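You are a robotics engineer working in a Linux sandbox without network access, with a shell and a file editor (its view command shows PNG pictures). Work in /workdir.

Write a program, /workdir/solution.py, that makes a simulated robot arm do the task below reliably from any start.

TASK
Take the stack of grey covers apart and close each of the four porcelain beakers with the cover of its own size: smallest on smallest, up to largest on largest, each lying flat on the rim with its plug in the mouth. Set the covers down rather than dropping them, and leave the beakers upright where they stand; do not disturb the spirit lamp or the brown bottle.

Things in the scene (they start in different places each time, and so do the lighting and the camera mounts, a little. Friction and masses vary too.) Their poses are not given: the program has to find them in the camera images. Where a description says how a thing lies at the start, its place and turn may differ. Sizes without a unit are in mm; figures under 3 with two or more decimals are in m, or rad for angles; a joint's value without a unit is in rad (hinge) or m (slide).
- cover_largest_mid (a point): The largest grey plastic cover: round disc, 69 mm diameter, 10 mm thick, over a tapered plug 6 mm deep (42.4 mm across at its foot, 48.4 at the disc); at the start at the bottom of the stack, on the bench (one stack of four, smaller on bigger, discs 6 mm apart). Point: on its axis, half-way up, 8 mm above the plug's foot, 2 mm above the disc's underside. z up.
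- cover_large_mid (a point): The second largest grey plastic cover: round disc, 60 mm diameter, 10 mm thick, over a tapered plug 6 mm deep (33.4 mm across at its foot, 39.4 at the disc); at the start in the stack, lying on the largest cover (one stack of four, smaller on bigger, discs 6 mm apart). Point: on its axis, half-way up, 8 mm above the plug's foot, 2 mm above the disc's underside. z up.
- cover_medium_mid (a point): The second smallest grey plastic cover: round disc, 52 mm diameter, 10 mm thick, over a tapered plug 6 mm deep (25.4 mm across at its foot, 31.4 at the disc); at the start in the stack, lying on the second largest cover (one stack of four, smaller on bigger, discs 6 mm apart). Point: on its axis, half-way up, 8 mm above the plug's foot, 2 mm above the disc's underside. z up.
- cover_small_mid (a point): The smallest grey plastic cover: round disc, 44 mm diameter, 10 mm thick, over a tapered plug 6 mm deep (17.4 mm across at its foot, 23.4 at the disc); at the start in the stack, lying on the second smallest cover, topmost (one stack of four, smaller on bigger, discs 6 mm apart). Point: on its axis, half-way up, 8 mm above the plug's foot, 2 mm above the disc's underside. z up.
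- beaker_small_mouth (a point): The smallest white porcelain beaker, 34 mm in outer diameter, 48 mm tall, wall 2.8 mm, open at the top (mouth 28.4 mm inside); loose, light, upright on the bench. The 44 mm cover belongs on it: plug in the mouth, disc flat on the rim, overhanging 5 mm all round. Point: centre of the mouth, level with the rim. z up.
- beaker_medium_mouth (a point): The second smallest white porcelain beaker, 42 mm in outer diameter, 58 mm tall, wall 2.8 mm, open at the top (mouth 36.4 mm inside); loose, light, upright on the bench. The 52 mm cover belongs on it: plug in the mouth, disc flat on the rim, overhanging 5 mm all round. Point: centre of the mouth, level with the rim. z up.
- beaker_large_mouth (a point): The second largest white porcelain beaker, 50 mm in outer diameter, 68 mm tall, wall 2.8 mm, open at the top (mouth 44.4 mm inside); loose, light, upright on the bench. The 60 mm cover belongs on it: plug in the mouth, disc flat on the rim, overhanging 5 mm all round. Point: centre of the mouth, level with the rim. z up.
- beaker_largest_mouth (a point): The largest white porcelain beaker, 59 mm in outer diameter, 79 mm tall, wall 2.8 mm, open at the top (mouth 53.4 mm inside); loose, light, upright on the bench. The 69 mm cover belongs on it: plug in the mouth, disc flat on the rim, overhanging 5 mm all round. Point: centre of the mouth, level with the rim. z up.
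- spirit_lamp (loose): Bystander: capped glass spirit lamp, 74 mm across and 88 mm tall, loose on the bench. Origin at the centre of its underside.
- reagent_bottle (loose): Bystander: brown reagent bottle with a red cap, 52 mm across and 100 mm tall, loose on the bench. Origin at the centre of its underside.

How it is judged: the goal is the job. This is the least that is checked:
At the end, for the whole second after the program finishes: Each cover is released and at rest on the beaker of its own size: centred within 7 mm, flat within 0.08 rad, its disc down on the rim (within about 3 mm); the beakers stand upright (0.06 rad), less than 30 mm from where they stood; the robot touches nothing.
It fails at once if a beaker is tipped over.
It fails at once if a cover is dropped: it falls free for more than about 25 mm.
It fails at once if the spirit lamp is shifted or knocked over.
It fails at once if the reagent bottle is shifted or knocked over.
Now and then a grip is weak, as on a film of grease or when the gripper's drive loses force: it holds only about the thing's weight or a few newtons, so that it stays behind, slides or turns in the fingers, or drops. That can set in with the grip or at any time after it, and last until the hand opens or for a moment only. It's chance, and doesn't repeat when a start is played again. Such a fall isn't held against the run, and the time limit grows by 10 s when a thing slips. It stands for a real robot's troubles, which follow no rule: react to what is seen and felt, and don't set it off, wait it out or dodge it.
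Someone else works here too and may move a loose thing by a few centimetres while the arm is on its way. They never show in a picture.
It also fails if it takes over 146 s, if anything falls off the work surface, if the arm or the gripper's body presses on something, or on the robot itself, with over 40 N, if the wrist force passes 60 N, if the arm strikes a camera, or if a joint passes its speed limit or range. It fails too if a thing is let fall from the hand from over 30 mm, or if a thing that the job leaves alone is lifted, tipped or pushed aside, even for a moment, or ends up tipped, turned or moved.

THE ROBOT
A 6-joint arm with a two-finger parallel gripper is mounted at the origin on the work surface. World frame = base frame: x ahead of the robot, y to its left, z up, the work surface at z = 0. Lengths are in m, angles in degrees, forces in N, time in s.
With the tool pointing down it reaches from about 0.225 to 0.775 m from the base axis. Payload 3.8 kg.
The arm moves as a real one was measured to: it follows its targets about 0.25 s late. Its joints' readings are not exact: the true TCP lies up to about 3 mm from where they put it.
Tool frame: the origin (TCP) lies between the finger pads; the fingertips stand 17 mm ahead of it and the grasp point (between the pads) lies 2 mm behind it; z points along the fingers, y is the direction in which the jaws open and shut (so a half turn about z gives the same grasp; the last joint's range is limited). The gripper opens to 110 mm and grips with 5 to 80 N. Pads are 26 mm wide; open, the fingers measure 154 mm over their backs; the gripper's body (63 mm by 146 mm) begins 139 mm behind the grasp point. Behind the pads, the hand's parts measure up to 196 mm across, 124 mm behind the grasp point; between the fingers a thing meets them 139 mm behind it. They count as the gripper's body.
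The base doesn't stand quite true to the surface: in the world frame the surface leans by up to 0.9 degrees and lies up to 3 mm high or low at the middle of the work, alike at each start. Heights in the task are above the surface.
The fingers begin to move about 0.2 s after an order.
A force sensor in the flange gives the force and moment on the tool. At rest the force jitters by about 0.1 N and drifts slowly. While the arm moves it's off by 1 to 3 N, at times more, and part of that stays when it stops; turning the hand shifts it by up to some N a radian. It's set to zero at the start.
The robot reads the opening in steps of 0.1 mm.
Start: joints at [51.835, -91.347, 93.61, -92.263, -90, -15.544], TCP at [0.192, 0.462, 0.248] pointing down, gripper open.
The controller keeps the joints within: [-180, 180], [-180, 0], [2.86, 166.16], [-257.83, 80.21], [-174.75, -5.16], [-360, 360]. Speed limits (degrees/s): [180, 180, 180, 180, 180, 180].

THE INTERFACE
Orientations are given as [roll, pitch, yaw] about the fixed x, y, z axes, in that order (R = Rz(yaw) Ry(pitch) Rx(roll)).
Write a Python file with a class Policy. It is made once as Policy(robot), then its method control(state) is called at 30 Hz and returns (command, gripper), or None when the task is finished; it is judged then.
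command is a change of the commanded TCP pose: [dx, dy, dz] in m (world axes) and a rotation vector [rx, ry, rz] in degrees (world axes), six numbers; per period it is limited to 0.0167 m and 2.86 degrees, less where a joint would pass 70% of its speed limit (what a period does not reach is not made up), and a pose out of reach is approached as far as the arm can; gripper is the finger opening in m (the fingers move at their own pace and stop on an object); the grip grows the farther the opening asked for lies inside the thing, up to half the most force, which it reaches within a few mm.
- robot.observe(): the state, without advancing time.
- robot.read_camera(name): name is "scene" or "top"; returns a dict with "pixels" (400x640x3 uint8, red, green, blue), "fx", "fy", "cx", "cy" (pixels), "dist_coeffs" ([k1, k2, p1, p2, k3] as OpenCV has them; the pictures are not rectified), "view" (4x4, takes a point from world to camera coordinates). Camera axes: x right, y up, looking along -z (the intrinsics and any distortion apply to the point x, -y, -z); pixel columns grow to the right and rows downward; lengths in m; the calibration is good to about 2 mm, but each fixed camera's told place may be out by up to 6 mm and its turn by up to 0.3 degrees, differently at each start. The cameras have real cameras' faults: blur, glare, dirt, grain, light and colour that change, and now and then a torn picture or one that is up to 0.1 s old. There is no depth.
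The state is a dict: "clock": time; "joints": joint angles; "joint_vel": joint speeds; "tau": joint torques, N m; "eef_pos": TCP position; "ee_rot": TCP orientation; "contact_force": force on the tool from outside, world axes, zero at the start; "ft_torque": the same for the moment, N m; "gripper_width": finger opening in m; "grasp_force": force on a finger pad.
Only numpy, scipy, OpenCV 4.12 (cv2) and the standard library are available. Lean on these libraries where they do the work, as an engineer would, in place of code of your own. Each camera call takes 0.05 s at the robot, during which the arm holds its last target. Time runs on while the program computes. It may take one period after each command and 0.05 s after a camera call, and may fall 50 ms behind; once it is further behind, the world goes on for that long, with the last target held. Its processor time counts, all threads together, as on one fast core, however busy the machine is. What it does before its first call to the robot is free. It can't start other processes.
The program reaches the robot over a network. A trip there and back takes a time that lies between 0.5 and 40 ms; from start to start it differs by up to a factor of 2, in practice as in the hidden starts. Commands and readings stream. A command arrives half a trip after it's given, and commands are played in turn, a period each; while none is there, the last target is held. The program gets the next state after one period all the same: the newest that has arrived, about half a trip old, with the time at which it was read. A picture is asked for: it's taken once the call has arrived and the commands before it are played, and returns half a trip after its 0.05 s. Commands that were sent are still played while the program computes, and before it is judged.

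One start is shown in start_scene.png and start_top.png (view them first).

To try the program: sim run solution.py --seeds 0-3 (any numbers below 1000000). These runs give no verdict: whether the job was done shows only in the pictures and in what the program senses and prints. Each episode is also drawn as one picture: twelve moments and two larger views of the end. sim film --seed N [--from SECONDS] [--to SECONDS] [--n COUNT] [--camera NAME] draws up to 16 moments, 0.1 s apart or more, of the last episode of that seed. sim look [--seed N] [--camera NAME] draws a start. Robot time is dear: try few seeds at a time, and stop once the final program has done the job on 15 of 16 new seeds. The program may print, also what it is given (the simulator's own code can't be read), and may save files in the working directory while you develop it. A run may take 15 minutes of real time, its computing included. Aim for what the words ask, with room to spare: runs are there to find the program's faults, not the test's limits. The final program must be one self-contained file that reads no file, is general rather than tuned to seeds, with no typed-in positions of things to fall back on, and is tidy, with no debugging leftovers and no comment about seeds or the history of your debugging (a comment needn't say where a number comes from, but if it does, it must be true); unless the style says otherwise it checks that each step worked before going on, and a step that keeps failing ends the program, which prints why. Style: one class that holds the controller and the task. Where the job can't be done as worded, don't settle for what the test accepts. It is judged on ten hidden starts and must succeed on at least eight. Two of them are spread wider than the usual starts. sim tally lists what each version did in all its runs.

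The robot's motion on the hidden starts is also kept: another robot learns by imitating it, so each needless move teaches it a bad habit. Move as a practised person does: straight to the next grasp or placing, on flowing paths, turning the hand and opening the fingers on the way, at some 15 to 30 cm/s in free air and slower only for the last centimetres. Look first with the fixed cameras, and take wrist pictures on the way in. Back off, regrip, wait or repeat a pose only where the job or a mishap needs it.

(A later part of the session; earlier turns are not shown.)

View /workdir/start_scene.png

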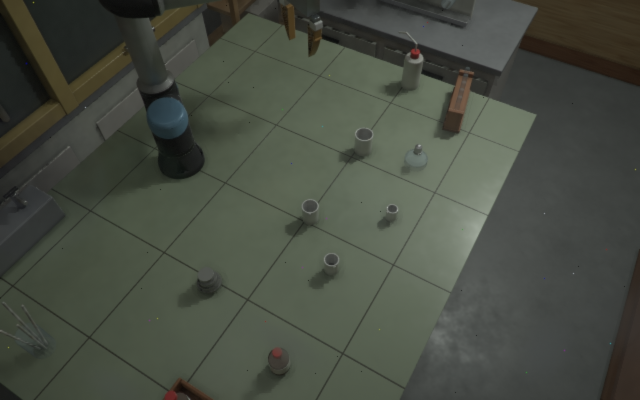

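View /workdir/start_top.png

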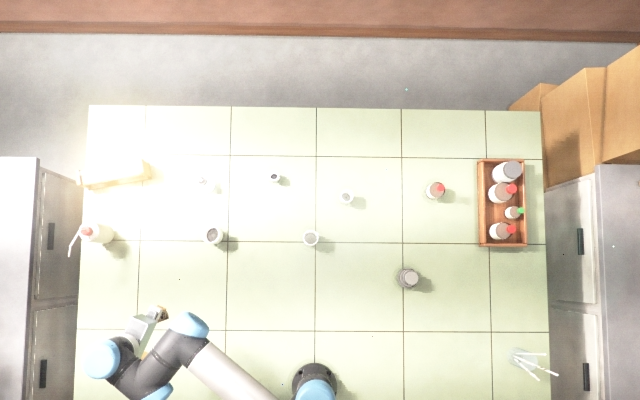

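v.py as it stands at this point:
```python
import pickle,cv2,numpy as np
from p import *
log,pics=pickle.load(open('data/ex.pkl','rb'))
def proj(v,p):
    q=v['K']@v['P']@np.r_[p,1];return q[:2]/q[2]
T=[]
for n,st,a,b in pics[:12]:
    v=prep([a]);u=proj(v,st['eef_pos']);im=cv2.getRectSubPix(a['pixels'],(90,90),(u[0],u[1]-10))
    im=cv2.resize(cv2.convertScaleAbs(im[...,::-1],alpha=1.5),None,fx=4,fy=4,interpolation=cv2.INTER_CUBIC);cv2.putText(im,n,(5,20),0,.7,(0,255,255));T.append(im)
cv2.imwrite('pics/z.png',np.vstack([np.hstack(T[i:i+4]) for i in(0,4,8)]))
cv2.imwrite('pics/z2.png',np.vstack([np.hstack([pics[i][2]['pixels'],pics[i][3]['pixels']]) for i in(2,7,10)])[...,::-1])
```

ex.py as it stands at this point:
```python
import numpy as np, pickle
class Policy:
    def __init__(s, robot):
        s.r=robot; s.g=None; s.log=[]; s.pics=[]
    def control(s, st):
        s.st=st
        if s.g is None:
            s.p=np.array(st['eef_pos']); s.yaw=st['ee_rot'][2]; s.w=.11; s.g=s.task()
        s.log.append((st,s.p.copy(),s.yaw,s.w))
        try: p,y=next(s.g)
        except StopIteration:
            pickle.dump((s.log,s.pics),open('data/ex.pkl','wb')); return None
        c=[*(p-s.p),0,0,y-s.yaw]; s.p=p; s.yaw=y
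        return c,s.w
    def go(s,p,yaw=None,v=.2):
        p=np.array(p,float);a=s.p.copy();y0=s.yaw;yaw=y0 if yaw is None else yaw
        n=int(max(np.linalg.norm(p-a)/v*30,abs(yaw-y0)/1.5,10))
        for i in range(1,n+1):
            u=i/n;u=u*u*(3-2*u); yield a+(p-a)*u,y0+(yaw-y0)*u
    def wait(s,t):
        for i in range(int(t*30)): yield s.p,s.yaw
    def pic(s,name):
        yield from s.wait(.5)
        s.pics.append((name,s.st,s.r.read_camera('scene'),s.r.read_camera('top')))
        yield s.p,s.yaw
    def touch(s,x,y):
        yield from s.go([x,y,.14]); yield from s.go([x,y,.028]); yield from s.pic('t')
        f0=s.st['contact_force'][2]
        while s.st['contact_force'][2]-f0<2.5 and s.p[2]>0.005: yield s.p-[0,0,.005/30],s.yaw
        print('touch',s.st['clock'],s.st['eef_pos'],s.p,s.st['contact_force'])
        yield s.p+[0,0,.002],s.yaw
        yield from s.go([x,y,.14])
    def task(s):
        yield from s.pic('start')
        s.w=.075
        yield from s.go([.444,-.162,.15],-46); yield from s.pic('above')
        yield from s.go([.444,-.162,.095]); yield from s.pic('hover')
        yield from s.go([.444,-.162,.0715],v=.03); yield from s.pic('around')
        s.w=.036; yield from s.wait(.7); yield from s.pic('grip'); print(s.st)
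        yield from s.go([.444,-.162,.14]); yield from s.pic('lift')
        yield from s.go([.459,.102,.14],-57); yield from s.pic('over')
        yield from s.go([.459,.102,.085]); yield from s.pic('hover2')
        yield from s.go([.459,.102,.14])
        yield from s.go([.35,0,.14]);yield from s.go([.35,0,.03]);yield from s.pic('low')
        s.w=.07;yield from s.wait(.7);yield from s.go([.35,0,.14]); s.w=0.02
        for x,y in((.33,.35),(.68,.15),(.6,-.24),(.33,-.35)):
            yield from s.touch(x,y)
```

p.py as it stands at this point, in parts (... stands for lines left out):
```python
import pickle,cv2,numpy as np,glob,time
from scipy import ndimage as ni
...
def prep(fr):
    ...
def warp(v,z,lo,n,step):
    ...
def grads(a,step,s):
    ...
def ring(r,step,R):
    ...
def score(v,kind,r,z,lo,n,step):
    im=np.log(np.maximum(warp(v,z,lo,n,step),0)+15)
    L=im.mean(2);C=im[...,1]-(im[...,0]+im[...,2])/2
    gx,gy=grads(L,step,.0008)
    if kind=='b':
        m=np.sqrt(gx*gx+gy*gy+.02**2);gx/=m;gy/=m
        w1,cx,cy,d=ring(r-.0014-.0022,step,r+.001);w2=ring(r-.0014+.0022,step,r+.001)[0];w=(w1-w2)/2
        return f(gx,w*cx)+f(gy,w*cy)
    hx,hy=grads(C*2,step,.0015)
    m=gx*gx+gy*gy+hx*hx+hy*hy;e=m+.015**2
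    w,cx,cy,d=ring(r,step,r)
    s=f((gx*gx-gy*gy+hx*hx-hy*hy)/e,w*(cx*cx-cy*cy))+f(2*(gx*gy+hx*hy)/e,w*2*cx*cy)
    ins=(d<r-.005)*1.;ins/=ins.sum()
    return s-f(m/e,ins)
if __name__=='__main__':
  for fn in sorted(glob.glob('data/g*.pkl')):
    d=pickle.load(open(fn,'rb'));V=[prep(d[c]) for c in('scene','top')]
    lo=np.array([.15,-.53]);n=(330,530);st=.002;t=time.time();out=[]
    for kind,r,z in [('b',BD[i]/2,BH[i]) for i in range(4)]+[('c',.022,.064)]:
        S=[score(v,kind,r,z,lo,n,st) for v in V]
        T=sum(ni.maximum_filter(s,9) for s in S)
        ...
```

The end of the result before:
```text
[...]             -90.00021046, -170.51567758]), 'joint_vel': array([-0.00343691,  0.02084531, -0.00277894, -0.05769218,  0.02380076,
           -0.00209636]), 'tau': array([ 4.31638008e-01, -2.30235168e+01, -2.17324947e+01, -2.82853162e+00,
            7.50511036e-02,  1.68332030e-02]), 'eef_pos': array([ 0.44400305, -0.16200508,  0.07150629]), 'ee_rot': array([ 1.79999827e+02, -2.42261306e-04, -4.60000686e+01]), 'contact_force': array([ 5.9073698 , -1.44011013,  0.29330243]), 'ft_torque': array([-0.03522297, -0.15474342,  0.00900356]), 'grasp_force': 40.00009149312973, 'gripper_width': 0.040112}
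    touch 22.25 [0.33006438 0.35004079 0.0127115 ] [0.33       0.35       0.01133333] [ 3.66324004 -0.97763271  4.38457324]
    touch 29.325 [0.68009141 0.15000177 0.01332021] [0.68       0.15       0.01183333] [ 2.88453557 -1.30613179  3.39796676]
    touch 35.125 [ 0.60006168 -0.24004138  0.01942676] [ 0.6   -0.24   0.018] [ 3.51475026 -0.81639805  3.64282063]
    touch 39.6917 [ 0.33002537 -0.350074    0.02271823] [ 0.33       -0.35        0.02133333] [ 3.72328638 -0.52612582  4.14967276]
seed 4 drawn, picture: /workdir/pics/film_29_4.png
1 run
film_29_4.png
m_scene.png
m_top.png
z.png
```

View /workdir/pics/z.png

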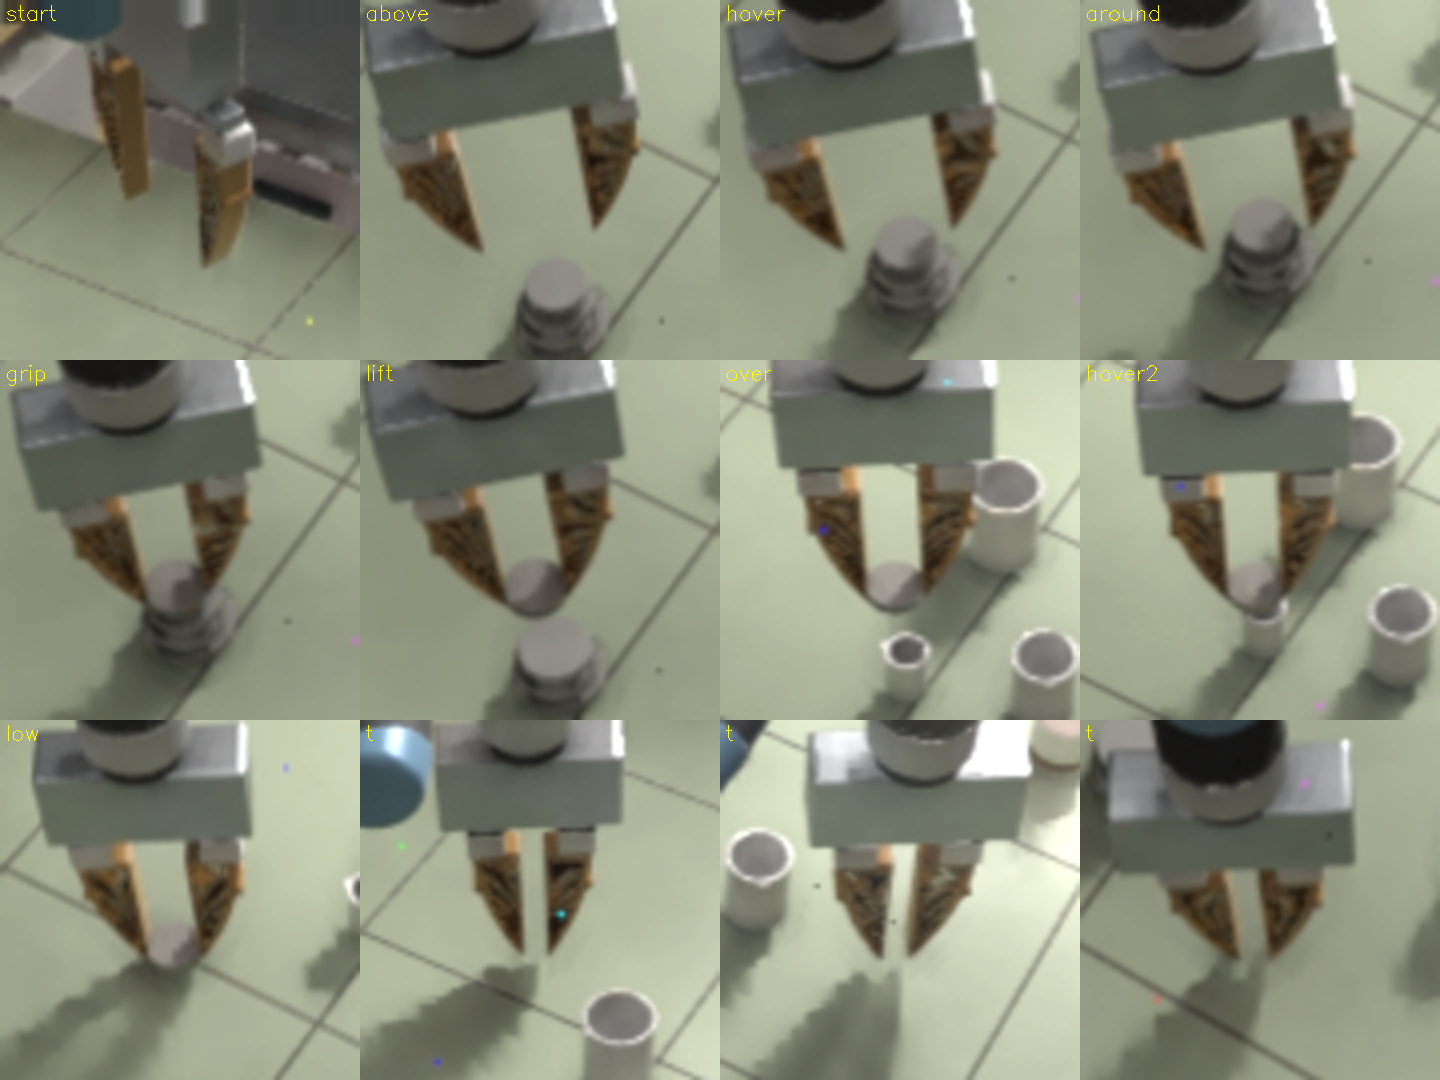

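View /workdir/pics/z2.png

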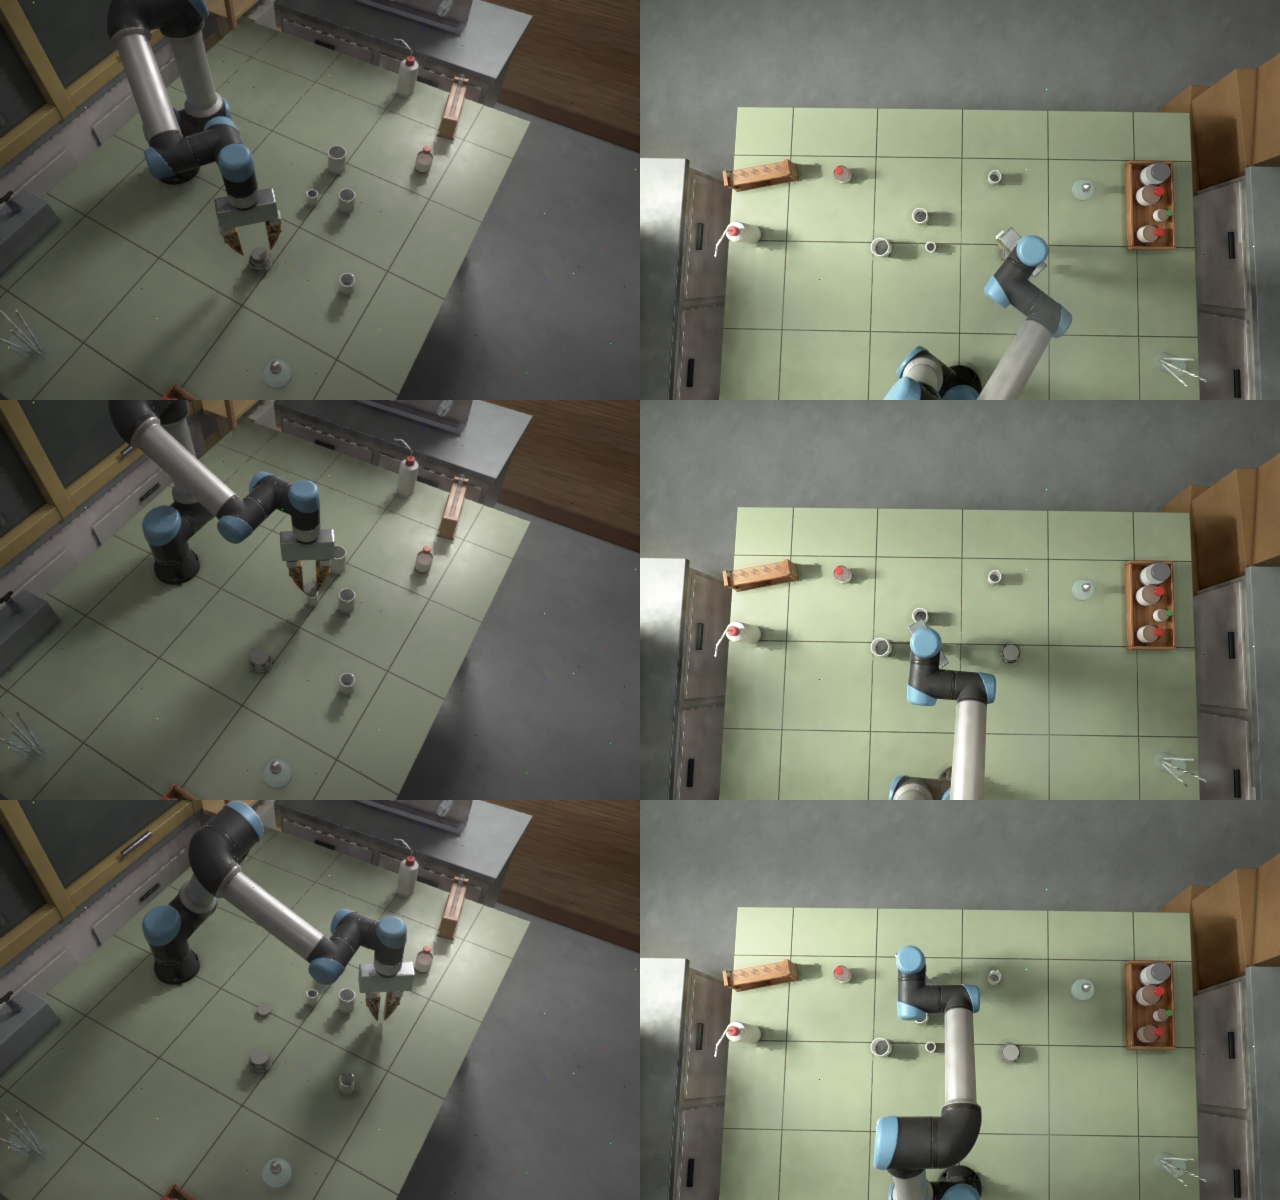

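```bash
cd /workdir; cat > v.py <<'E'
import pickle,numpy as np
np.set_printoptions(precision=2,suppress=True,linewidth=200)
log,pics=pickle.load(open('data/ex.pkl','rb'))
for st,p,y,w in log:
    t=st['clock']
    if 7.2<t<8.1 or 21.7<t<22.9 or 8.6<t<9.6 or 12.3<t<13.3: print('%.3f'%t,p*1e3,st['eef_pos']*1e3,st['contact_force'],'%.1f %.1f %.1f'%(w*1e3,st['gripper_width']*1e3,st['grasp_force']))
print([(round(s['clock'],2),round(s['gripper_width']*1e3,1)) for s,*_ in log[15:50:2]])
for n,st,*_ in pics: print(n,st['contact_force'],st['gripper_width'],st['grasp_force'])
A=np.array([[.33,.35,12.7],[.68,.15,13.32],[.6,-.24,19.43],[.33,-.35,22.72]]);X=np.c_[np.ones(4),A[:,:2]];c=np.linalg.lstsq(X,A[:,2]-17)[0];print(c,X@c-A[:,2]+17)
E
python3 v.py; python3 -c "import matplotlib"
```

```text
7.233 [ 444.  -162.    71.5] [ 444.   -162.     71.52] [ 5.91 -1.68  0.53] 36.0 75.0 0.0
7.267 [ 444.  -162.    71.5] [ 444.   -161.99   71.51] [ 5.55 -1.8   0.55] 36.0 75.0 0.0
7.300 [ 444.  -162.    71.5] [ 444.   -162.     71.51] [ 6.   -1.88  0.58] 36.0 75.0 0.0
7.333 [ 444.  -162.    71.5] [ 444.01 -162.     71.51] [ 5.95 -1.88  0.67] 36.0 75.0 0.0
7.367 [ 444.  -162.    71.5] [ 444.   -161.99   71.51] [ 5.96 -1.69  0.62] 36.0 73.4 0.0
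7.400 [ 444.  -162.    71.5] [ 444.   -161.99   71.51] [ 6.01 -1.85  0.67] 36.0 65.8 0.0
7.433 [ 444.  -162.    71.5] [ 444.01 -162.     71.51] [ 5.89 -1.71  0.52] 36.0 55.2 0.0
7.467 [ 444.  -162.    71.5] [ 444.01 -161.99   71.51] [ 6.01 -1.75  0.15] 36.0 45.6 0.1
7.500 [ 444.  -162.    71.5] [ 444.   -162.     71.51] [ 5.35 -1.52  0.4 ] 36.0 40.9 22.5
7.533 [ 444.  -162.    71.5] [ 444.   -162.     71.51] [ 5.4  -1.85  0.38] 36.0 40.1 40.0
7.567 [ 444.  -162.    71.5] [ 444.   -162.01   71.51] [ 5.61 -1.57  0.51] 36.0 40.1 40.0
7.600 [ 444.  -162.    71.5] [ 444.  -162.    71.5] [ 5.75 -1.75  0.34] 36.0 40.1 40.0
7.633 [ 444.  -162.    71.5] [ 444.  -162.    71.5] [ 5.33 -2.    0.08] 36.0 40.1 40.0
7.667 [ 444.  -162.    71.5] [ 444.01 -162.01   71.51] [ 5.49 -1.87  0.23] 36.0 40.1 40.0
7.700 [ 444.  -162.    71.5] [ 444.   -162.01   71.51] [ 5.63 -1.73  0.38] 36.0 40.1 40.0
7.733 [ 444.  -162.    71.5] [ 444.   -162.01   71.51] [ 5.53 -1.7   0.43] 36.0 40.1 40.0
7.767 [ 444.  -162.    71.5] [ 444.01 -162.01   71.51] [ 5.37 -1.74  0.5 ] 36.0 40.1 40.0
7.800 [ 444.  -162.    71.5] [ 444.   -162.01   71.51] [ 5.57 -1.5   0.62] 36.0 40.1 40.0
7.833 [ 444.  -162.    71.5] [ 444.  -162.    71.5] [ 5.59 -1.85  0.45] 36.0 40.1 40.0
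7.867 [ 444.  -162.    71.5] [ 444.   -162.01   71.51] [ 5.77 -2.02  0.3 ] 36.0 40.1 40.0
7.900 [ 444.  -162.    71.5] [ 444.  -162.    71.5] [ 5.77 -1.57  0.2 ] 36.0 40.1 40.0
7.933 [ 444.  -162.    71.5] [ 444.01 -162.01   71.51] [ 5.34 -1.56  0.45] 36.0 40.1 40.0
7.967 [ 444.  -162.    71.5] [ 444.   -162.01   71.51] [ 5.7  -1.77  0.28] 36.0 40.1 40.0
8.000 [ 444.  -162.    71.5] [ 444.  -162.    71.5] [ 5.44 -1.82  0.32] 36.0 40.1 40.0
8.033 [ 444.  -162.    71.5] [ 444.01 -162.01   71.51] [ 5.51 -1.51  0.39] 36.0 40.1 40.0
8.067 [ 444.  -162.    71.5] [ 444.  -162.    71.5] [ 5.53 -1.85  0.24] 36.0 40.1 40.0
8.608 [ 444.  -162.    86.3] [ 443.99 -161.99   71.54] [ 5.74 -1.68 -0.22] 36.0 40.1 40.0
8.642 [ 444.   -162.     95.61] [ 443.92 -161.95   71.77] [ 5.96 -2.3  -0.69] 36.0 40.1 40.0
8.675 [ 444.   -162.    105.75] [ 443.85 -161.9    72.57] [ 5.46 -1.76 -1.34] 36.0 40.1 40.0
8.708 [ 444.   -162.    115.89] [ 443.78 -161.85   74.26] [ 4.94 -1.26 -1.66] 36.0 40.1 40.0
8.742 [ 444.  -162.   125.2] [ 443.75 -161.84   77.05] [ 4.55 -1.41 -3.16] 36.0 40.1 40.0
8.775 [ 444.   -162.    132.88] [ 443.81 -161.88   81.02] [ 5.11 -1.13 -1.62] 36.0 40.1 40.0
8.808 [ 444.   -162.    138.08] [ 443.94 -161.98   86.11] [ 5.1  -1.94 -1.74] 36.0 40.1 40.0
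8.842 [ 444. -162.  140.] [ 444.14 -162.11   92.08] [ 4.72 -1.12 -1.45] 36.0 40.1 40.0
8.875 [ 444. -162.  140.] [ 444.36 -162.27   98.6 ] [ 5.37 -1.23 -0.14] 36.0 40.1 40.0
8.908 [ 444. -162.  140.] [ 444.57 -162.43  105.25] [ 5.14 -1.1   0.41] 36.0 40.1 40.0
8.942 [ 444. -162.  140.] [ 444.75 -162.56  111.53] [ 5.52 -1.1  -0.12] 36.0 40.1 40.0
8.975 [ 444. -162.  140.] [ 444.84 -162.62  117.08] [ 5.59 -1.16  0.51] 36.0 40.1 40.0
9.008 [ 444. -162.  140.] [ 444.85 -162.62  121.78] [ 4.44 -1.39  0.68] 36.0 40.1 40.0
9.042 [ 444. -162.  140.] [ 444.78 -162.56  125.62] [ 4.24 -1.93  1.25] 36.0 40.1 40.0
9.075 [ 444. -162.  140.] [ 444.69 -162.49  128.74] [ 5.04 -1.88  0.72] 36.0 40.1 40.0
9.108 [ 444. -162.  140.] [ 444.58 -162.42  131.21] [ 5.36 -1.17  1.26] 36.0 40.1 40.0
9.142 [ 444. -162.  140.] [ 444.48 -162.34  133.18] [ 5.54 -1.52  1.18] 36.0 40.1 40.0
9.175 [ 444. -162.  140.] [ 444.39 -162.27  134.71] [ 4.43 -0.91  0.68] 36.0 40.1 40.0
9.208 [ 444. -162.  140.] [ 444.31 -162.22  135.91] [ 4.71 -0.65  1.16] 36.0 40.1 40.0
9.242 [ 444. -162.  140.] [ 444.25 -162.17  136.85] [ 5.46 -1.3   0.32] 36.0 40.1 40.0
9.275 [ 444. -162.  140.] [ 444.19 -162.13  137.57] [ 4.7  -1.78 -0.14] 36.0 40.1 40.0
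9.308 [ 444. -162.  140.] [ 444.14 -162.1   138.13] [ 4.51 -1.85  0.05] 36.0 40.1 40.0
9.342 [ 444. -162.  140.] [ 444.11 -162.08  138.56] [ 4.66 -1.9   0.13] 36.0 40.1 40.0
9.508 [ 444. -162.  140.] [ 444.03 -162.01  139.61] [ 4.64 -1.56  0.39] 36.0 40.1 40.0
9.542 [ 444.03 -161.49  140.  ] [ 444.03 -162.01  139.7 ] [ 4.33 -1.54  0.3 ] 36.0 40.1 40.0
9.575 [ 444.11 -159.99  140.  ] [ 444.03 -162.01  139.77] [ 4.88 -1.95  0.34] 36.0 40.1 40.0
12.308 [459. 102.  85.] [459.   102.    86.09] [ 4.61 -1.5  -0.14] 36.0 40.1 40.0
12.483 [459. 102.  85.] [458.99 102.    85.26] [ 4.25 -0.64  0.01] 36.0 40.1 40.0
12.517 [459.   102.    86.54] [458.99 102.    85.2 ] [ 4.42 -0.83  0.03] 36.0 40.1 40.0
12.550 [459.   102.    90.72] [458.99 102.01  85.15] [ 4.64 -0.87  0.03] 36.0 40.1 40.0
12.583 [459.   102.    96.88] [458.98 102.    85.13] [ 4.61 -1.1  -0.09] 36.0 40.1 40.0
12.617 [459.   102.   104.36] [458.9  102.01  85.3 ] [ 4.5  -0.69 -0.09] 36.0 40.1 40.0
12.650 [459.  102.  112.5] [458.84 102.    85.92] [ 4.86 -0.63 -0.53] 36.0 40.1 40.0
12.683 [459.   102.   120.64] [458.78 102.01  87.26] [ 4.99 -1.44 -1.42] 36.0 40.1 40.0
12.717 [459.   102.   128.12] [458.75 102.    89.5 ] [ 3.66 -1.31 -1.64] 36.0 40.1 40.0
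12.750 [459.   102.   134.28] [458.79 102.    92.69] [ 3.28 -1.49 -1.55] 36.0 40.1 40.0
12.783 [459.   102.   138.46] [458.89 102.    96.77] [ 4.13 -1.78 -1.11] 36.0 40.1 40.0
12.817 [459. 102. 140.] [459.05 101.99 101.57] [ 4.83 -0.6  -1.28] 36.0 40.1 40.0
12.850 [458.34 101.39 140.  ] [459.25 101.97 106.81] [ 3.49 -1.59 -0.89] 36.0 40.1 40.0
12.883 [456.46  99.62 140.  ] [459.45 101.97 112.14] [ 4.75 -0.85 -0.3 ] 36.0 40.1 40.0
12.917 [453.47  96.83 140.  ] [459.6  101.92 117.19] [ 3.53 -1.76  1.05] 36.0 40.1 40.0
12.950 [449.5   93.11 140.  ] [459.6  101.8  121.65] [ 4.23 -1.43  0.9 ] 36.0 40.1 40.0
12.983 [444.67  88.59 140.  ] [459.3  101.52 125.41] [ 5.52 -1.13  1.39] 36.0 40.1 40.0
13.017 [439.1   83.38 140.  ] [458.58 100.91 128.5 ] [4.69 0.3  0.74] 36.0 40.1 40.0
13.050 [432.92  77.59 140.  ] [457.36  99.83 131.  ] [4.21 0.02 0.98] 36.0 40.1 40.0
13.083 [426.24  71.35 140.  ] [455.57  98.21 133.  ] [ 5.01 -0.05  0.54] 36.0 40.1 40.0
13.117 [419.2   64.76 140.  ] [453.11  95.98 134.56] [ 5.16 -0.18 -0.12] 36.0 40.1 40.0
13.150 [411.91  57.94 140.  ] [450.11  93.11 135.87] [ 5.29 -0.5  -0.01] 36.0 40.1 40.0
13.183 [404.5  51.  140. ] [446.48  89.6  136.92] [ 5.75 -0.39  0.09] 36.0 40.1 40.0
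13.217 [397.09  44.06 140.  ] [442.25  85.49 137.79] [ 5.44 -0.34 -0.47] 36.0 40.1 40.0
13.250 [389.8   37.24 140.  ] [437.46  80.82 138.49] [ 5.53 -0.17 -0.02] 36.0 40.1 40.0
13.283 [382.76  30.65 140.  ] [432.17  75.66 139.07] [5.13 0.83 0.22] 36.0 40.1 40.0
21.717 [330. 350.  14.] [330.   350.    15.29] [ 3.74 -0.68  0.9 ] 20.0 19.9 0.0
21.750 [330.   350.    13.83] [330.   350.01  15.13] [ 3.48 -0.75  1.31] 20.0 19.9 0.0
21.783 [330.   350.    13.67] [330.   350.    14.96] [ 3.75 -0.93  1.15] 20.0 19.9 0.0
21.817 [330.  350.   13.5] [330.   350.    14.79] [ 3.82 -0.98  1.18] 20.0 19.9 0.0
21.850 [330.   350.    13.33] [330.   350.    14.62] [ 3.47 -0.8   1.09] 20.0 19.9 0.0
21.883 [330.   350.    13.17] [330.   350.    14.46] [ 3.44 -1.34  1.28] 20.0 19.9 0.0
21.917 [330. 350.  13.] [330.   350.    14.29] [ 3.82 -1.14  1.16] 20.0 19.9 0.0
21.950 [330.   350.    12.83] [330.   350.    14.12] [ 3.52 -1.25  1.07] 20.0 19.9 0.0
21.983 [330.   350.    12.67] [330.   350.    13.96] [ 3.86 -1.01  1.27] 20.0 19.9 0.0
22.017 [330.  350.   12.5] [330.   350.    13.79] [ 4.64 -0.26  0.95] 20.0 19.9 0.0
22.050 [330.   350.    12.33] [330.   350.    13.62] [ 4.43 -0.75  1.14] 20.0 19.9 0.0
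22.083 [330.   350.    12.17] [330.   350.    13.45] [ 3.91 -0.91  1.09] 20.0 19.9 0.0
22.117 [330. 350.  12.] [330.   350.    13.29] [ 4.33 -0.86  0.61] 20.0 19.9 0.0
22.150 [330.   350.    11.83] [330.01 350.    13.13] [ 4.35 -1.18  1.04] 20.0 19.9 0.2
22.183 [330.   350.    11.67] [330.02 350.01  12.98] [ 4.09 -0.83  1.86] 20.0 19.9 0.6
22.217 [330.  350.   11.5] [330.04 350.02  12.84] [ 4.22 -0.9   2.77] 20.0 20.1 1.1
22.250 [330.   350.    11.33] [330.06 350.04  12.71] [ 3.66 -0.98  4.38] 20.0 20.1 1.7
22.283 [330.   350.    13.33] [330.09 350.05  12.59] [ 3.29 -1.26  5.47] 20.0 20.1 2.5
22.317 [330.   350.    14.46] [330.12 350.07  12.49] [ 2.37 -1.88  7.66] 20.0 20.1 3.3
22.350 [330.   350.    17.68] [330.14 350.08  12.43] [ 2.52 -1.84  8.13] 20.0 20.1 3.9
22.383 [330.   350.    22.72] [330.13 350.07  12.5 ] [ 3.13 -2.03  7.26] 20.0 20.1 3.3
22.417 [330.   350.    29.32] [330.07 350.04  12.75] [ 3.37 -1.25  3.48] 20.0 20.1 1.7
22.450 [330.   350.    37.22] [329.99 349.99  13.31] [ 4.06 -0.38 -0.9 ] 20.0 20.1 0.0
22.483 [330.   350.    46.17] [329.88 349.92  14.45] [ 3.92 -0.8  -0.79] 20.0 20.1 0.0
22.517 [330.  350.   55.9] [329.82 349.88  16.39] [ 4.6  -1.32 -1.6 ] 20.0 19.9 0.0
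22.550 [330.   350.    66.15] [329.81 349.87  19.26] [ 4.22 -1.49 -1.58] 20.0 19.9 0.0
22.583 [330.   350.    76.67] [329.86 349.89  23.12] [ 4.43 -2.07 -1.67] 20.0 19.9 0.0
22.617 [330.   350.    87.18] [329.95 349.95  27.97] [ 4.3  -1.07 -1.94] 20.0 19.9 0.0
22.650 [330.   350.    97.43] [330.1  350.04  33.76] [ 3.75 -1.14 -1.17] 20.0 19.9 0.0
22.683 [330.   350.   107.16] [330.3  350.16  40.43] [ 4.62 -2.1  -1.5 ] 20.0 19.9 0.0
22.717 [330.   350.   116.11] [330.53 350.29  47.86] [ 3.69 -2.08 -0.11] 20.0 19.9 0.0
22.750 [330.   350.   124.01] [330.76 350.44  55.88] [ 2.72 -0.78 -0.05] 20.0 19.9 0.0
22.783 [330.   350.   130.62] [331.   350.58  64.33] [ 3.14 -1.13 -0.34] 20.0 19.9 0.0
22.817 [330.   350.   135.66] [331.21 350.71  73.04] [ 3.78 -1.27 -0.02] 20.0 19.9 0.0
22.850 [330.   350.   138.87] [331.39 350.82  81.77] [ 3.12 -2.05 -0.47] 20.0 19.9 0.0
22.883 [330. 350. 140.] [331.51 350.9   90.33] [ 4.98 -2.04  1.35] 20.0 19.9 0.0
[(0.49, 110.0), (0.69, 110.0), (0.76, 110.0), (0.82, 110.0), (0.89, 108.5), (0.96, 90.1), (1.02, 78.7), (1.09, 75.9), (1.16, 75.2), (1.23, 75.1), (1.29, 75.0), (1.36, 75.0), (1.43, 75.0), (1.49, 75.0), (1.56, 75.0), (1.62, 75.0), (1.69, 75.0), (1.76, 75.0)]
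start [0.02 0.25 0.21] 0.10998100000000001 0.0
above [ 5.16 -1.1   0.05] 0.074992 0.0
hover [ 5.24 -1.41  0.09] 0.074992 0.0
around [ 5.62 -1.83  0.3 ] 0.074992 0.0
grip [ 5.58 -1.31  0.56] 0.040112 40.000017285346985
lift [ 4.66 -1.9   0.13] 0.040112 39.99982103705406
over [ 3.91 -1.32 -0.21] 0.040112 39.99991714954376
hover2 [ 4.61 -1.5  -0.14] 0.040112 40.00001013278961
low [ 4.49 -1.34  0.66] 0.040112 40.00015631318092
t [ 3.44 -1.52  0.47] 0.019947000000000003 0.0
t [ 4.22 -1.03  0.94] 0.019947000000000003 0.0
t [ 3.85 -2.23  0.58] 0.019947000000000003 0.0
t [ 3.84 -2.62  0.3 ] 0.019947000000000003 0.0
[  2.82  -6.39 -14.32] [-0.    0.01 -0.01  0.  ]
Traceback (most recent call last):
  File "<string>", line 1, in <module>
    import matplotlib
ModuleNotFoundError: No module named 'matplotlib'
```

```bash
cd /workdir; cat > v.py <<'E'
from p import *
import subprocess,re
out=subprocess.run(['python3','p.py'],capture_output=True,text=True).stdout.splitlines()
T=[];U=[]
for l in out:
    fn=l.split()[0];m=re.findall(r'(-?\d+) +(-?\d+) \d\.\d\d \S+\|',l)[4];p=np.array(m,float)/1e3
    d=pickle.load(open('data/%s.pkl'%fn,'rb'));V=[prep(d[c]) for c in('scene','top')]
    a=warp(V[0],.064,p-.075,(150,150),.001);a=a*150/a.mean();L=np.log(np.maximum(a,0)+15);C=L[...,1]-(L[...,0]+L[...,2])/2
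    T.append(np.vstack([a,np.dstack([(C-np.median(C))*900+170]*3)]))
cv2.imwrite('pics/z.png',np.vstack([np.hstack((T+T)[i:i+10]) for i in(0,10,20)])[...,::-1].clip(0,255))
d=pickle.load(open('data/g570470.pkl','rb'));cv2.imwrite('pics/z2.png',cv2.resize(np.vstack([d[c][0]['pixels'][80:330,130:530] for c in('scene','top')])[...,::-1],None,fx=2.5,fy=2.5))
E
python3 v.py
```

View /workdir/pics/z.png

View /workdir/pics/z2.png

```text
[ WARN:0@10.601] global loadsave.cpp:1063 imwrite_ Unsupported depth image for selected encoder is fallbacked to CV_8U.
```

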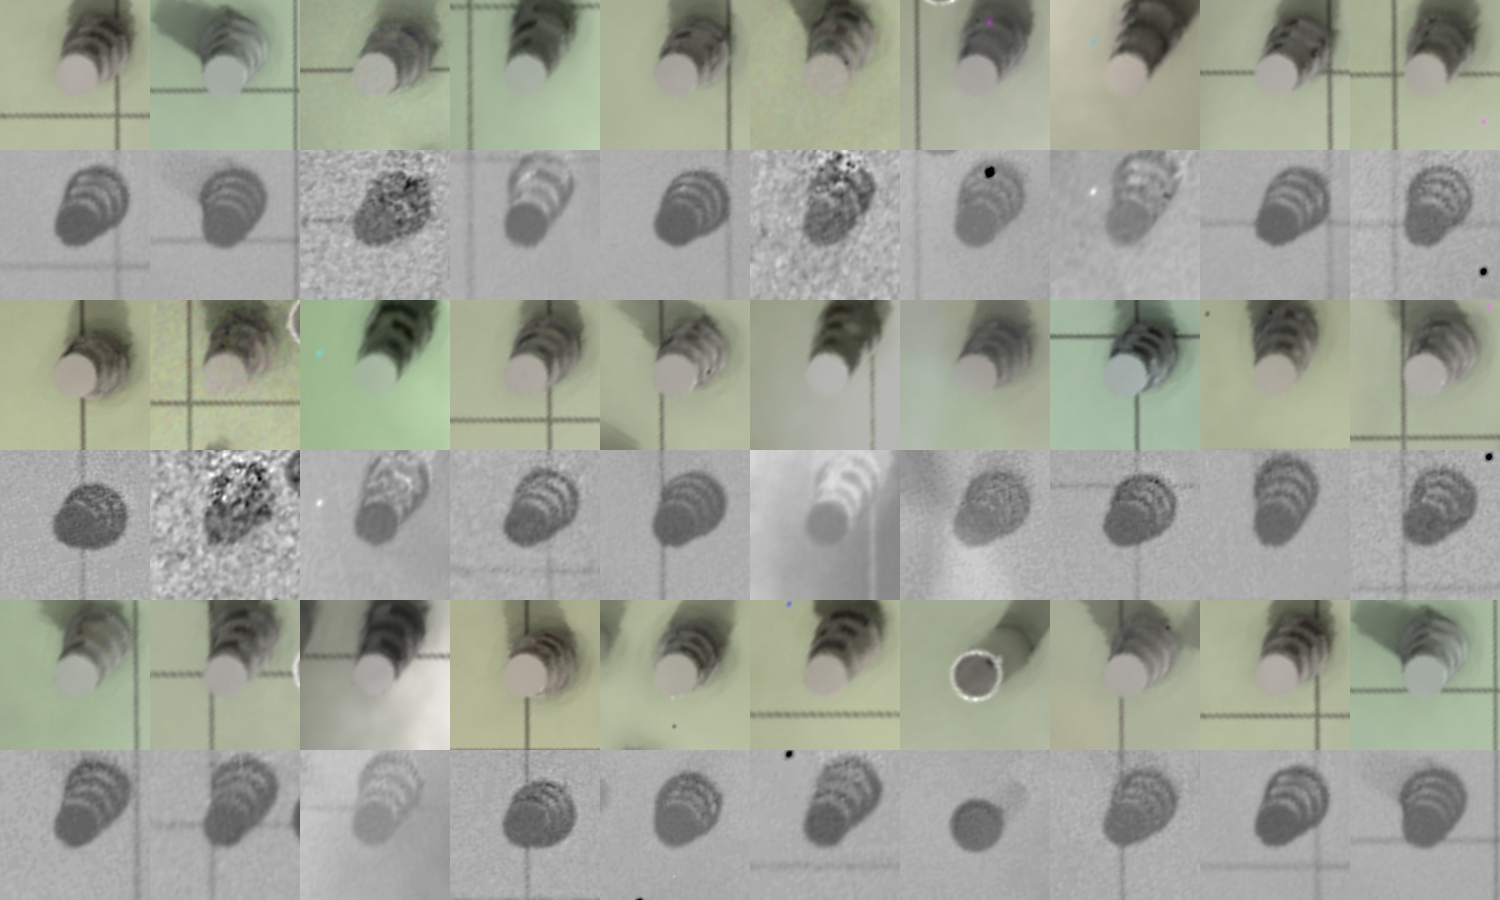

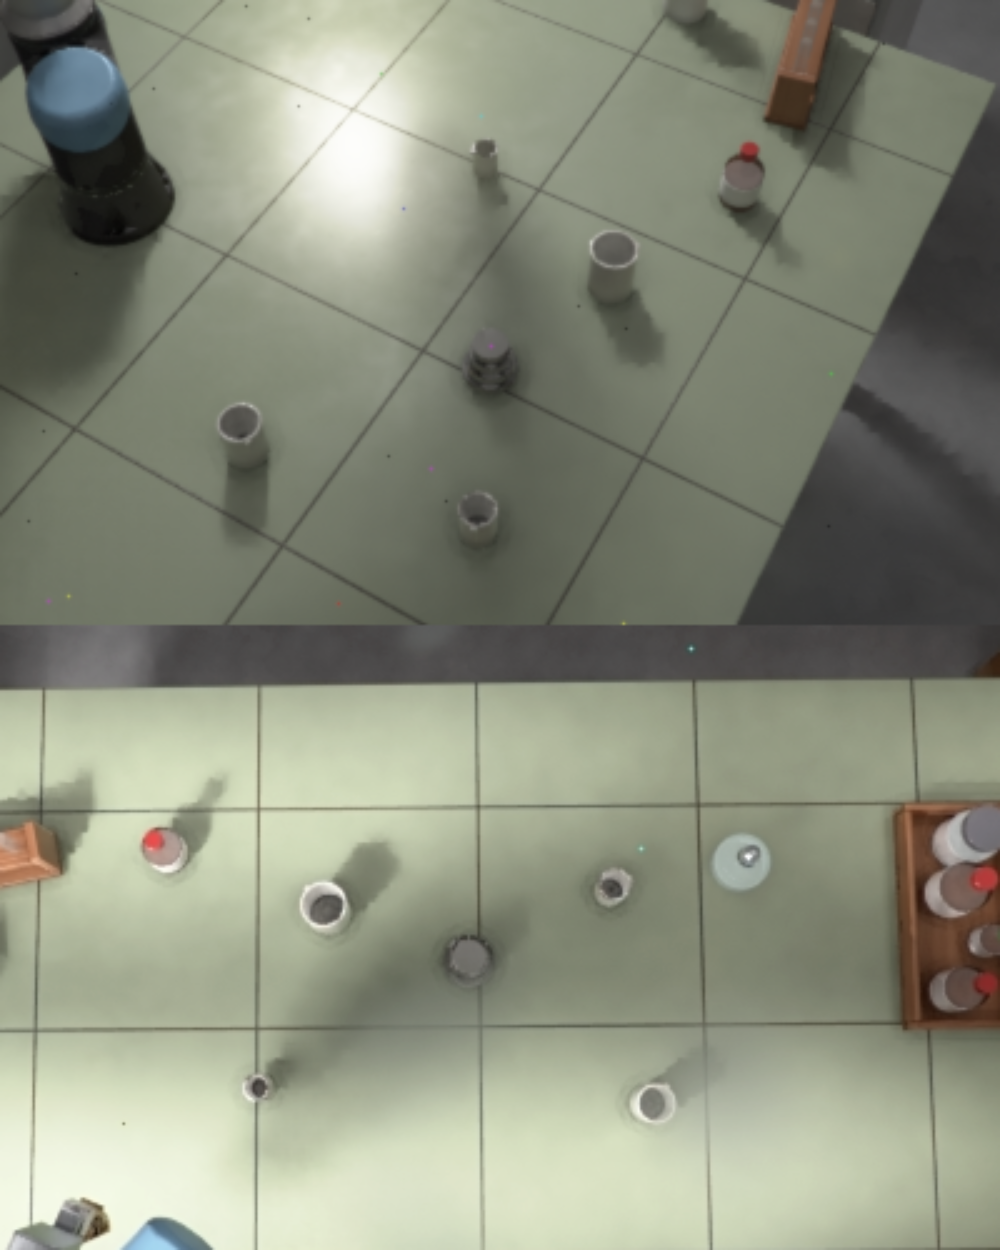

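```bash
cd /workdir; python3 - <<'E'
s=open('ex.py').read()
s=s[:s.index('    def task')].replace('ex.pkl','ex2.pkl')+'''    def task(s):
        s.w=.02
        yield from s.go([.33,.3,.14],-57)
        yield from s.touch(.33,.3)
        s.w=.075
        for y in (-147,-117,-87,-57,-27,3):
            yield from s.go([.38,.02,.15],y); yield from s.pic('y%d'%y)
        s.w=.02
        yield from s.go([.53,-.24,.15],-57)
        yield from s.touch(.53,-.24)
'''
open('ex2.py','w').write(s)
E
sim run ex2.py --seeds 5
cat > ff.py <<'E'
from p import *
from scipy.optimize import minimize
D=[]
for i,fn in enumerate(('ex','ex2')):
    log,pics=pickle.load(open('data/%s.pkl'%fn,'rb'))
    for n,st,a,b in pics:
        if n=='start' or st['grasp_force']>1 or st['gripper_width']<.015: continue
        v=prep([a]);tip=st['eef_pos']-[0,0,.017];lo=tip[:2]-.12
        im=np.log(np.maximum(warp(v,tip[2],lo,(240,240),.001),0)+15)
        gx,gy=grads(im[...,0]-im[...,1]*.5-im[...,2]*.5,.001,.001);m=np.sqrt(cv2.GaussianBlur(gx*gx+gy*gy,(0,0),4)+.01**2)
        cam=np.linalg.inv(a['view'])[:3,3]
        D.append((i,n,tip,np.radians(st['ee_rot'][2]),st['gripper_width'],cam,lo,gx/m,gy/m,im))
def outline(q,d):
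    i,n,tip,yaw,w,cam=d[:6];ex=np.array([np.cos(yaw),np.sin(yaw),0]);ey=np.array([-ex[1],ex[0],0]);P=[];N=[];H=[]
    rows=[(0,q[0],q[3]),(.035,q[1],q[4]),(.07,q[2],q[5])]
    for s in(-1,1):
        pts=np.array([tip+[0,0,h]+ey*s*(w/2+q[6]+t*k)+ex*a*e for h,t,a in rows for k in(0,1) for e in(-1,1)])
        pl=cam[:2]+(pts[:,:2]-cam[:2])*((cam[2]-tip[2])/(cam[2]-pts[:,2]))[:,None]
        ix=cv2.convexHull((pl*1e3).astype('f'),returnPoints=False)[:,0];H.append(pl[ix])
        for a,b in zip(ix,np.roll(ix,-1)):
            if a>=8 and b>=8: continue
            e=pl[b]-pl[a];u=(np.arange(12)+.5)/12
            P.append(pl[a]+u[:,None]*e);N.append(np.tile([e[1],-e[0]],(12,1)))
    return np.vstack(P),np.vstack(N),H
def sc(q,b,d):
    P,N,_=outline(q,d);u=((P+b-d[6])*1e3)[:,::-1].T
    return -(ni.map_coordinates(d[7],u,order=1)*N[:,0]+ni.map_coordinates(d[8],u,order=1)*N[:,1]).sum()/np.linalg.norm(N,axis=1).sum()
F=lambda x:-np.mean([sc(x[:7]/1e3,x[7+2*d[0]:9+2*d[0]]/1e3,d) for d in D])
x=np.array([3,20,30,13,13,13,0,0,0,0,0.])
for it in range(2):x=minimize(F,x,method='Powell',options=dict(xtol=.01,ftol=1e-4)).x
print(x.round(1),F(x));T=[]
for d in D:
    b0=x[7+2*d[0]:9+2*d[0]];r=minimize(lambda b:-sc(x[:7]/1e3,b/1e3,d),b0,method='Nelder-Mead');print(d[0],d[1],r.x.round(1),-r.fun.round(2))
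    im=cv2.resize((np.exp(d[9])*1.4).clip(0,255).astype('uint8')[...,::-1],None,fx=1.5,fy=1.5).copy()
    for h in outline(x[:7]/1e3,d)[2]:cv2.polylines(im,[((h+b0/1e3-d[6])*1500).round().astype('i')],1,(255,0,0))
    T.append(im)
cv2.imwrite('pics/z.png',np.vstack([np.hstack((T+T)[i:i+4]) for i in(0,4,8,12)]))
E
python3 ff.py
```

View /workdir/pics/z.png

```text
seed 5: ran (22.72 s)
  peaks (forces smoothed over 0.04 s; joint_speed as a share of its limit): {'wrist_N': 6.5, 'joint_speed': 0.53}
  printed:
    touch 5.9167 [0.33005344 0.30002167 0.01351611] [0.33       0.3        0.01216667] [-1.98912702 -3.43236959  3.12476726]
    touch 20.8 [ 0.53004284 -0.24005084  0.01988599] [ 0.53   -0.24    0.0185] [-2.5775167  -2.4601151   3.67422743]
seed 5 drawn, picture: /workdir/pics/film_30_5.png
1 run
[ 1.6  0.4 30.7 11.3  8.9 12.6  1.1 -6.6  1.5 -2.3 -3. ] -1.1771748356680496
0 above [-7.1  2.1] 1.37
0 hover [-7.1  1.8] 1.35
0 around [-7.2  1.8] 1.35
0 t [-8.8  6.3] 1.18
0 t [-6.4  3.8] 1.28
0 t [-6.2  1.3] 1.29
0 t [-7.2  0.2] 1.35
1 t [-2.8 -3. ] 1.16
1 y-147 [-3.3 -0.9] 0.55
1 y-117 [-3.2 -1.9] 1.25
1 y-87 [-2.1 -2.5] 1.28
1 y-57 [-2.3 -3.3] 1.29
1 y-27 [-2.1 -3.4] 1.28
1 y3 [-2.3 -2.1] 1.21
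1 t [-1.8 -4.5] 1.18
```

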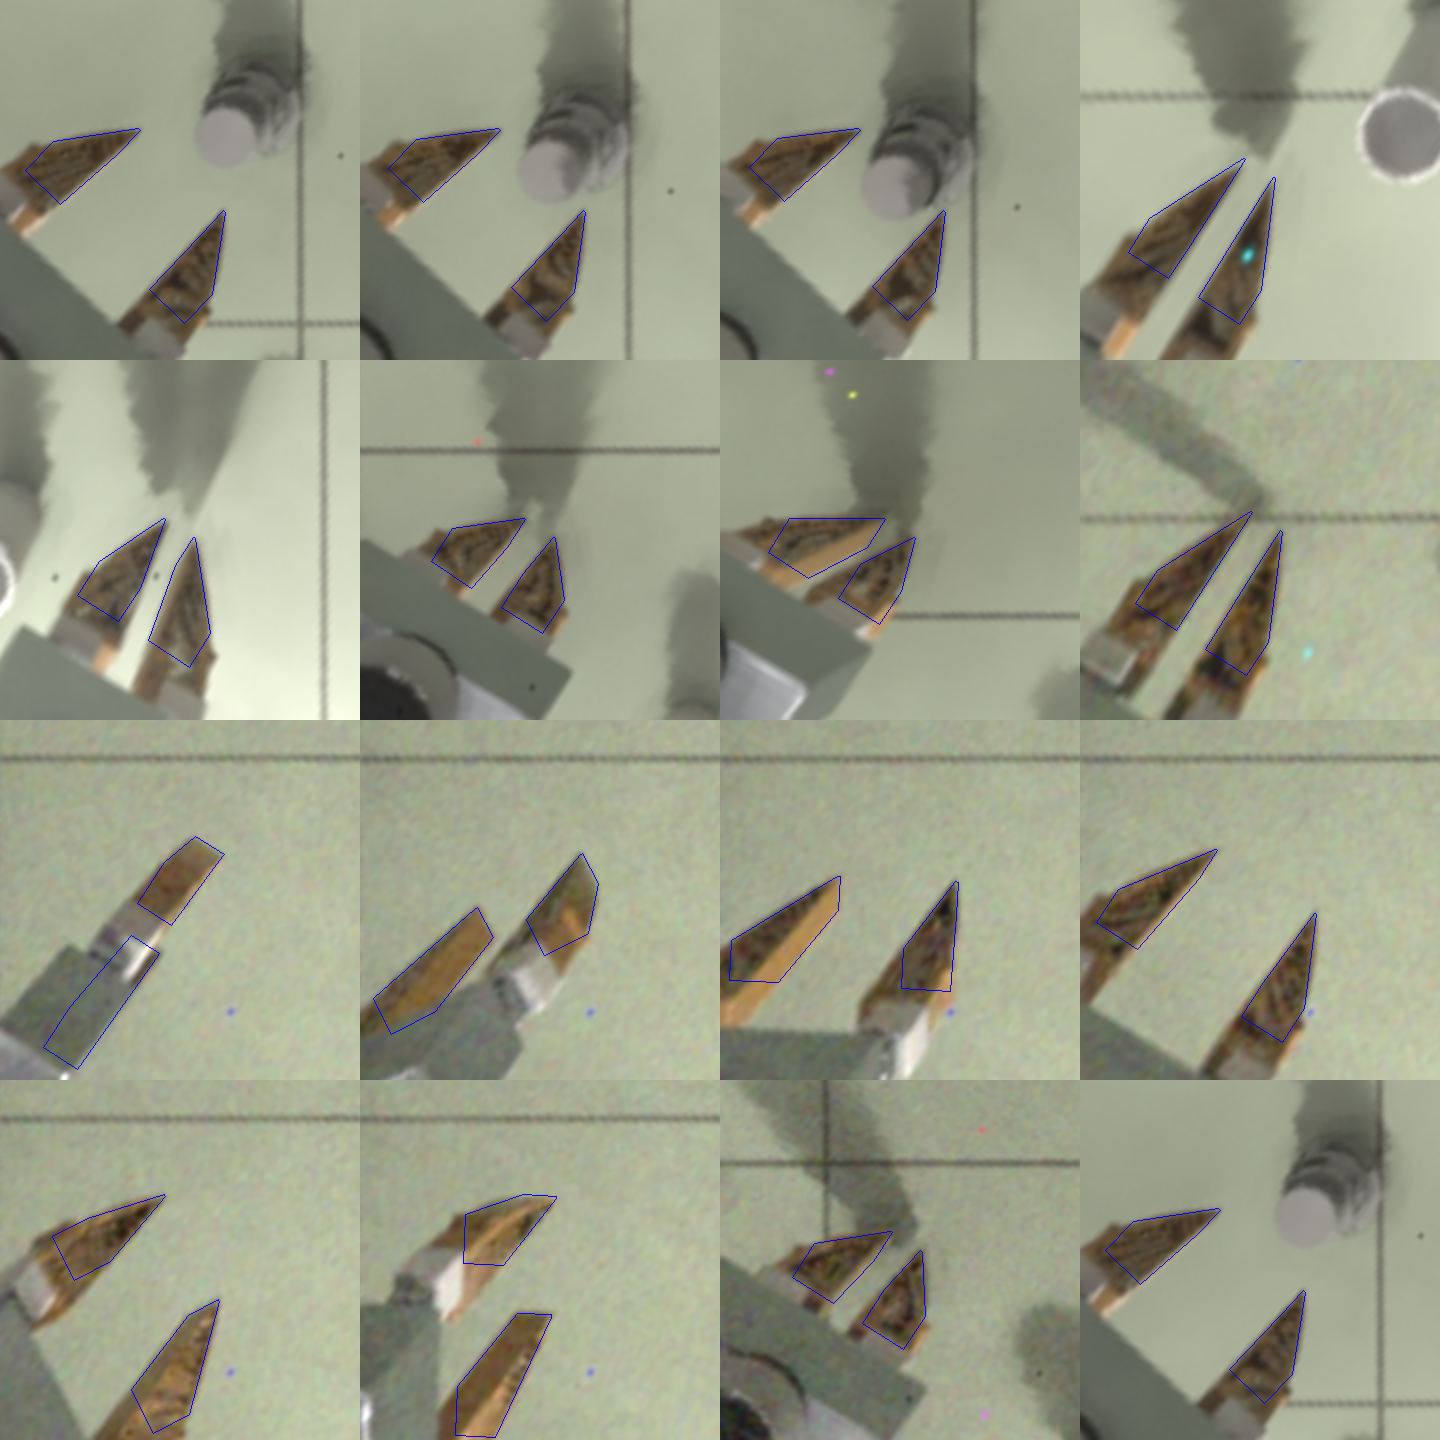

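```bash
cd /workdir; cat > v.py <<'E'
from p import *
for fn in sorted(glob.glob('data/g*.pkl')):
    d=pickle.load(open(fn,'rb'))
    for c in('scene','top'):
        P=np.array([cv2.GaussianBlur(x['pixels'].mean(2),(0,0),1) for x in d[c]]);P/=P.mean((1,2),keepdims=True)
        M=np.median(P,0)
        for i,p in enumerate(P):
            e=(np.abs(p-M)>.08).sum(1)
            if e.sum()>100: r=np.nonzero(e>3)[0];print(fn,c,i,e.sum(),r[:1],r[-1:],len(r))
E
python3 v.py
sed -i 's/rows=\[.*/rows=[(0,q[0],.013-q[3]*0),(.035,q[1]*0+(q[0]+q[2])\/2-1e-5,.013),(.07,q[2],.013)]/' ff.py; python3 ff.py
sed 's/im\[...,0\]-im\[...,1\]\*.5-im\[...,2\]\*.5/im[...,0]*.6-im[...,1]*.5-im[...,2]*.5/' ff.py > ff2.py;python3 ff2.py
sed 's/grads(im\[...,0\]-im\[...,1\]\*.5-im\[...,2\]\*.5/grads((lambda e:e[...,0]*.8-e[...,1]*.7-e[...,2]*.7)(np.exp(im)\/np.median(np.exp(im),(0,1)))/' ff.py > ff2.py;python3 ff2.py
```

```text
data/g02.pkl scene 0 27127 [0] [344] 198
data/g02.pkl scene 3 27163 [0] [399] 211
data/g07.pkl top 0 443 [60] [399] 32
data/g104371.pkl top 0 458 [203] [375] 46
data/g104371.pkl top 2 5117 [110] [295] 63
data/g180672.pkl top 0 139170 [26] [390] 272
data/g180672.pkl top 1 115551 [45] [399] 249
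data/g180672.pkl top 2 226 [179] [360] 25
data/g223823.pkl scene 0 89713 [0] [357] 266
data/g223823.pkl scene 1 50628 [22] [373] 236
data/g223823.pkl top 0 76949 [0] [399] 221
data/g223823.pkl top 1 32364 [88] [346] 147
data/g557284.pkl top 0 6265 [33] [359] 69
data/g557284.pkl top 2 7528 [20] [399] 100
data/g570470.pkl top 0 54919 [21] [399] 203
data/g570470.pkl top 2 53920 [8] [399] 210
[ 0.7 20.  30.4 13.  13.  13.   1.3 -7.   1.9 -2.4 -2.8] -1.158218986700031
0 above [-7.5  2.4] 1.36
0 hover [-7.7  2.3] 1.34
0 around [-7.6  2.2] 1.33
0 t [-8.8  6.3] 1.17
0 t [-6.7  4.3] 1.27
0 t [-6.7  1.9] 1.27
0 t [-7.9  0.9] 1.34
1 t [-3.3 -2.4] 1.16
1 y-147 [-3.5 -1.8] 0.51
1 y-117 [-3.1 -1. ] 1.19
1 y-87 [-2.2 -1.7] 1.26
1 y-57 [-2.5 -2.9] 1.27
1 y-27 [-2.5 -3.1] 1.27
1 y3 [-2.5 -2.8] 1.19
1 t [-2.1 -4. ] 1.17
[-0.6 20.  29.9 13.  13.  13.   2.  -7.2  1.5 -2.7 -3.1] -1.234544540226382
0 above [-7.8  2. ] 1.4
0 hover [-7.8  1.9] 1.38
0 around [-7.8  1.8] 1.36
0 t [-8.7  6.2] 1.31
0 t [-6.6  4.1] 1.36
0 t [-7.4  1.4] 1.26
0 t [-8.3  0.9] 1.3
1 t [-3.  -2.5] 1.26
1 y-147 [-4.3 -1.9] 0.81
1 y-117 [-2.7 -2.2] 1.37
1 y-87 [-2.3 -2.4] 1.34
1 y-57 [-2.9 -3.5] 1.28
1 y-27 [-2.2 -3.9] 1.34
1 y3 [-2.7 -3.2] 1.32
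1 t [-2.6 -3.9] 1.15
[ 1.8 20.  31.7 13.  13.  13.   0.9 -7.   1.4 -2.5 -3.3] -1.3121590212912204
0 above [-7.6  1.7] 1.45
0 hover [-7.6  1.6] 1.44
0 around [-7.7  1.6] 1.45
0 t [-8.2  5.1] 1.36
0 t [-6.5  3.5] 1.42
0 t [-7.1  1.4] 1.34
0 t [-8.2  0.8] 1.35
1 t [-2.6 -3.2] 1.31
1 y-147 [-3.7 -2.4] 0.87
1 y-117 [-2.7 -2.4] 1.41
1 y-87 [-2.  -3.3] 1.42
1 y-57 [-2.5 -3.7] 1.37
1 y-27 [-2.3 -3.6] 1.44
1 y3 [-2.3 -3.5] 1.39
1 t [-2.7 -3.8] 1.24
```

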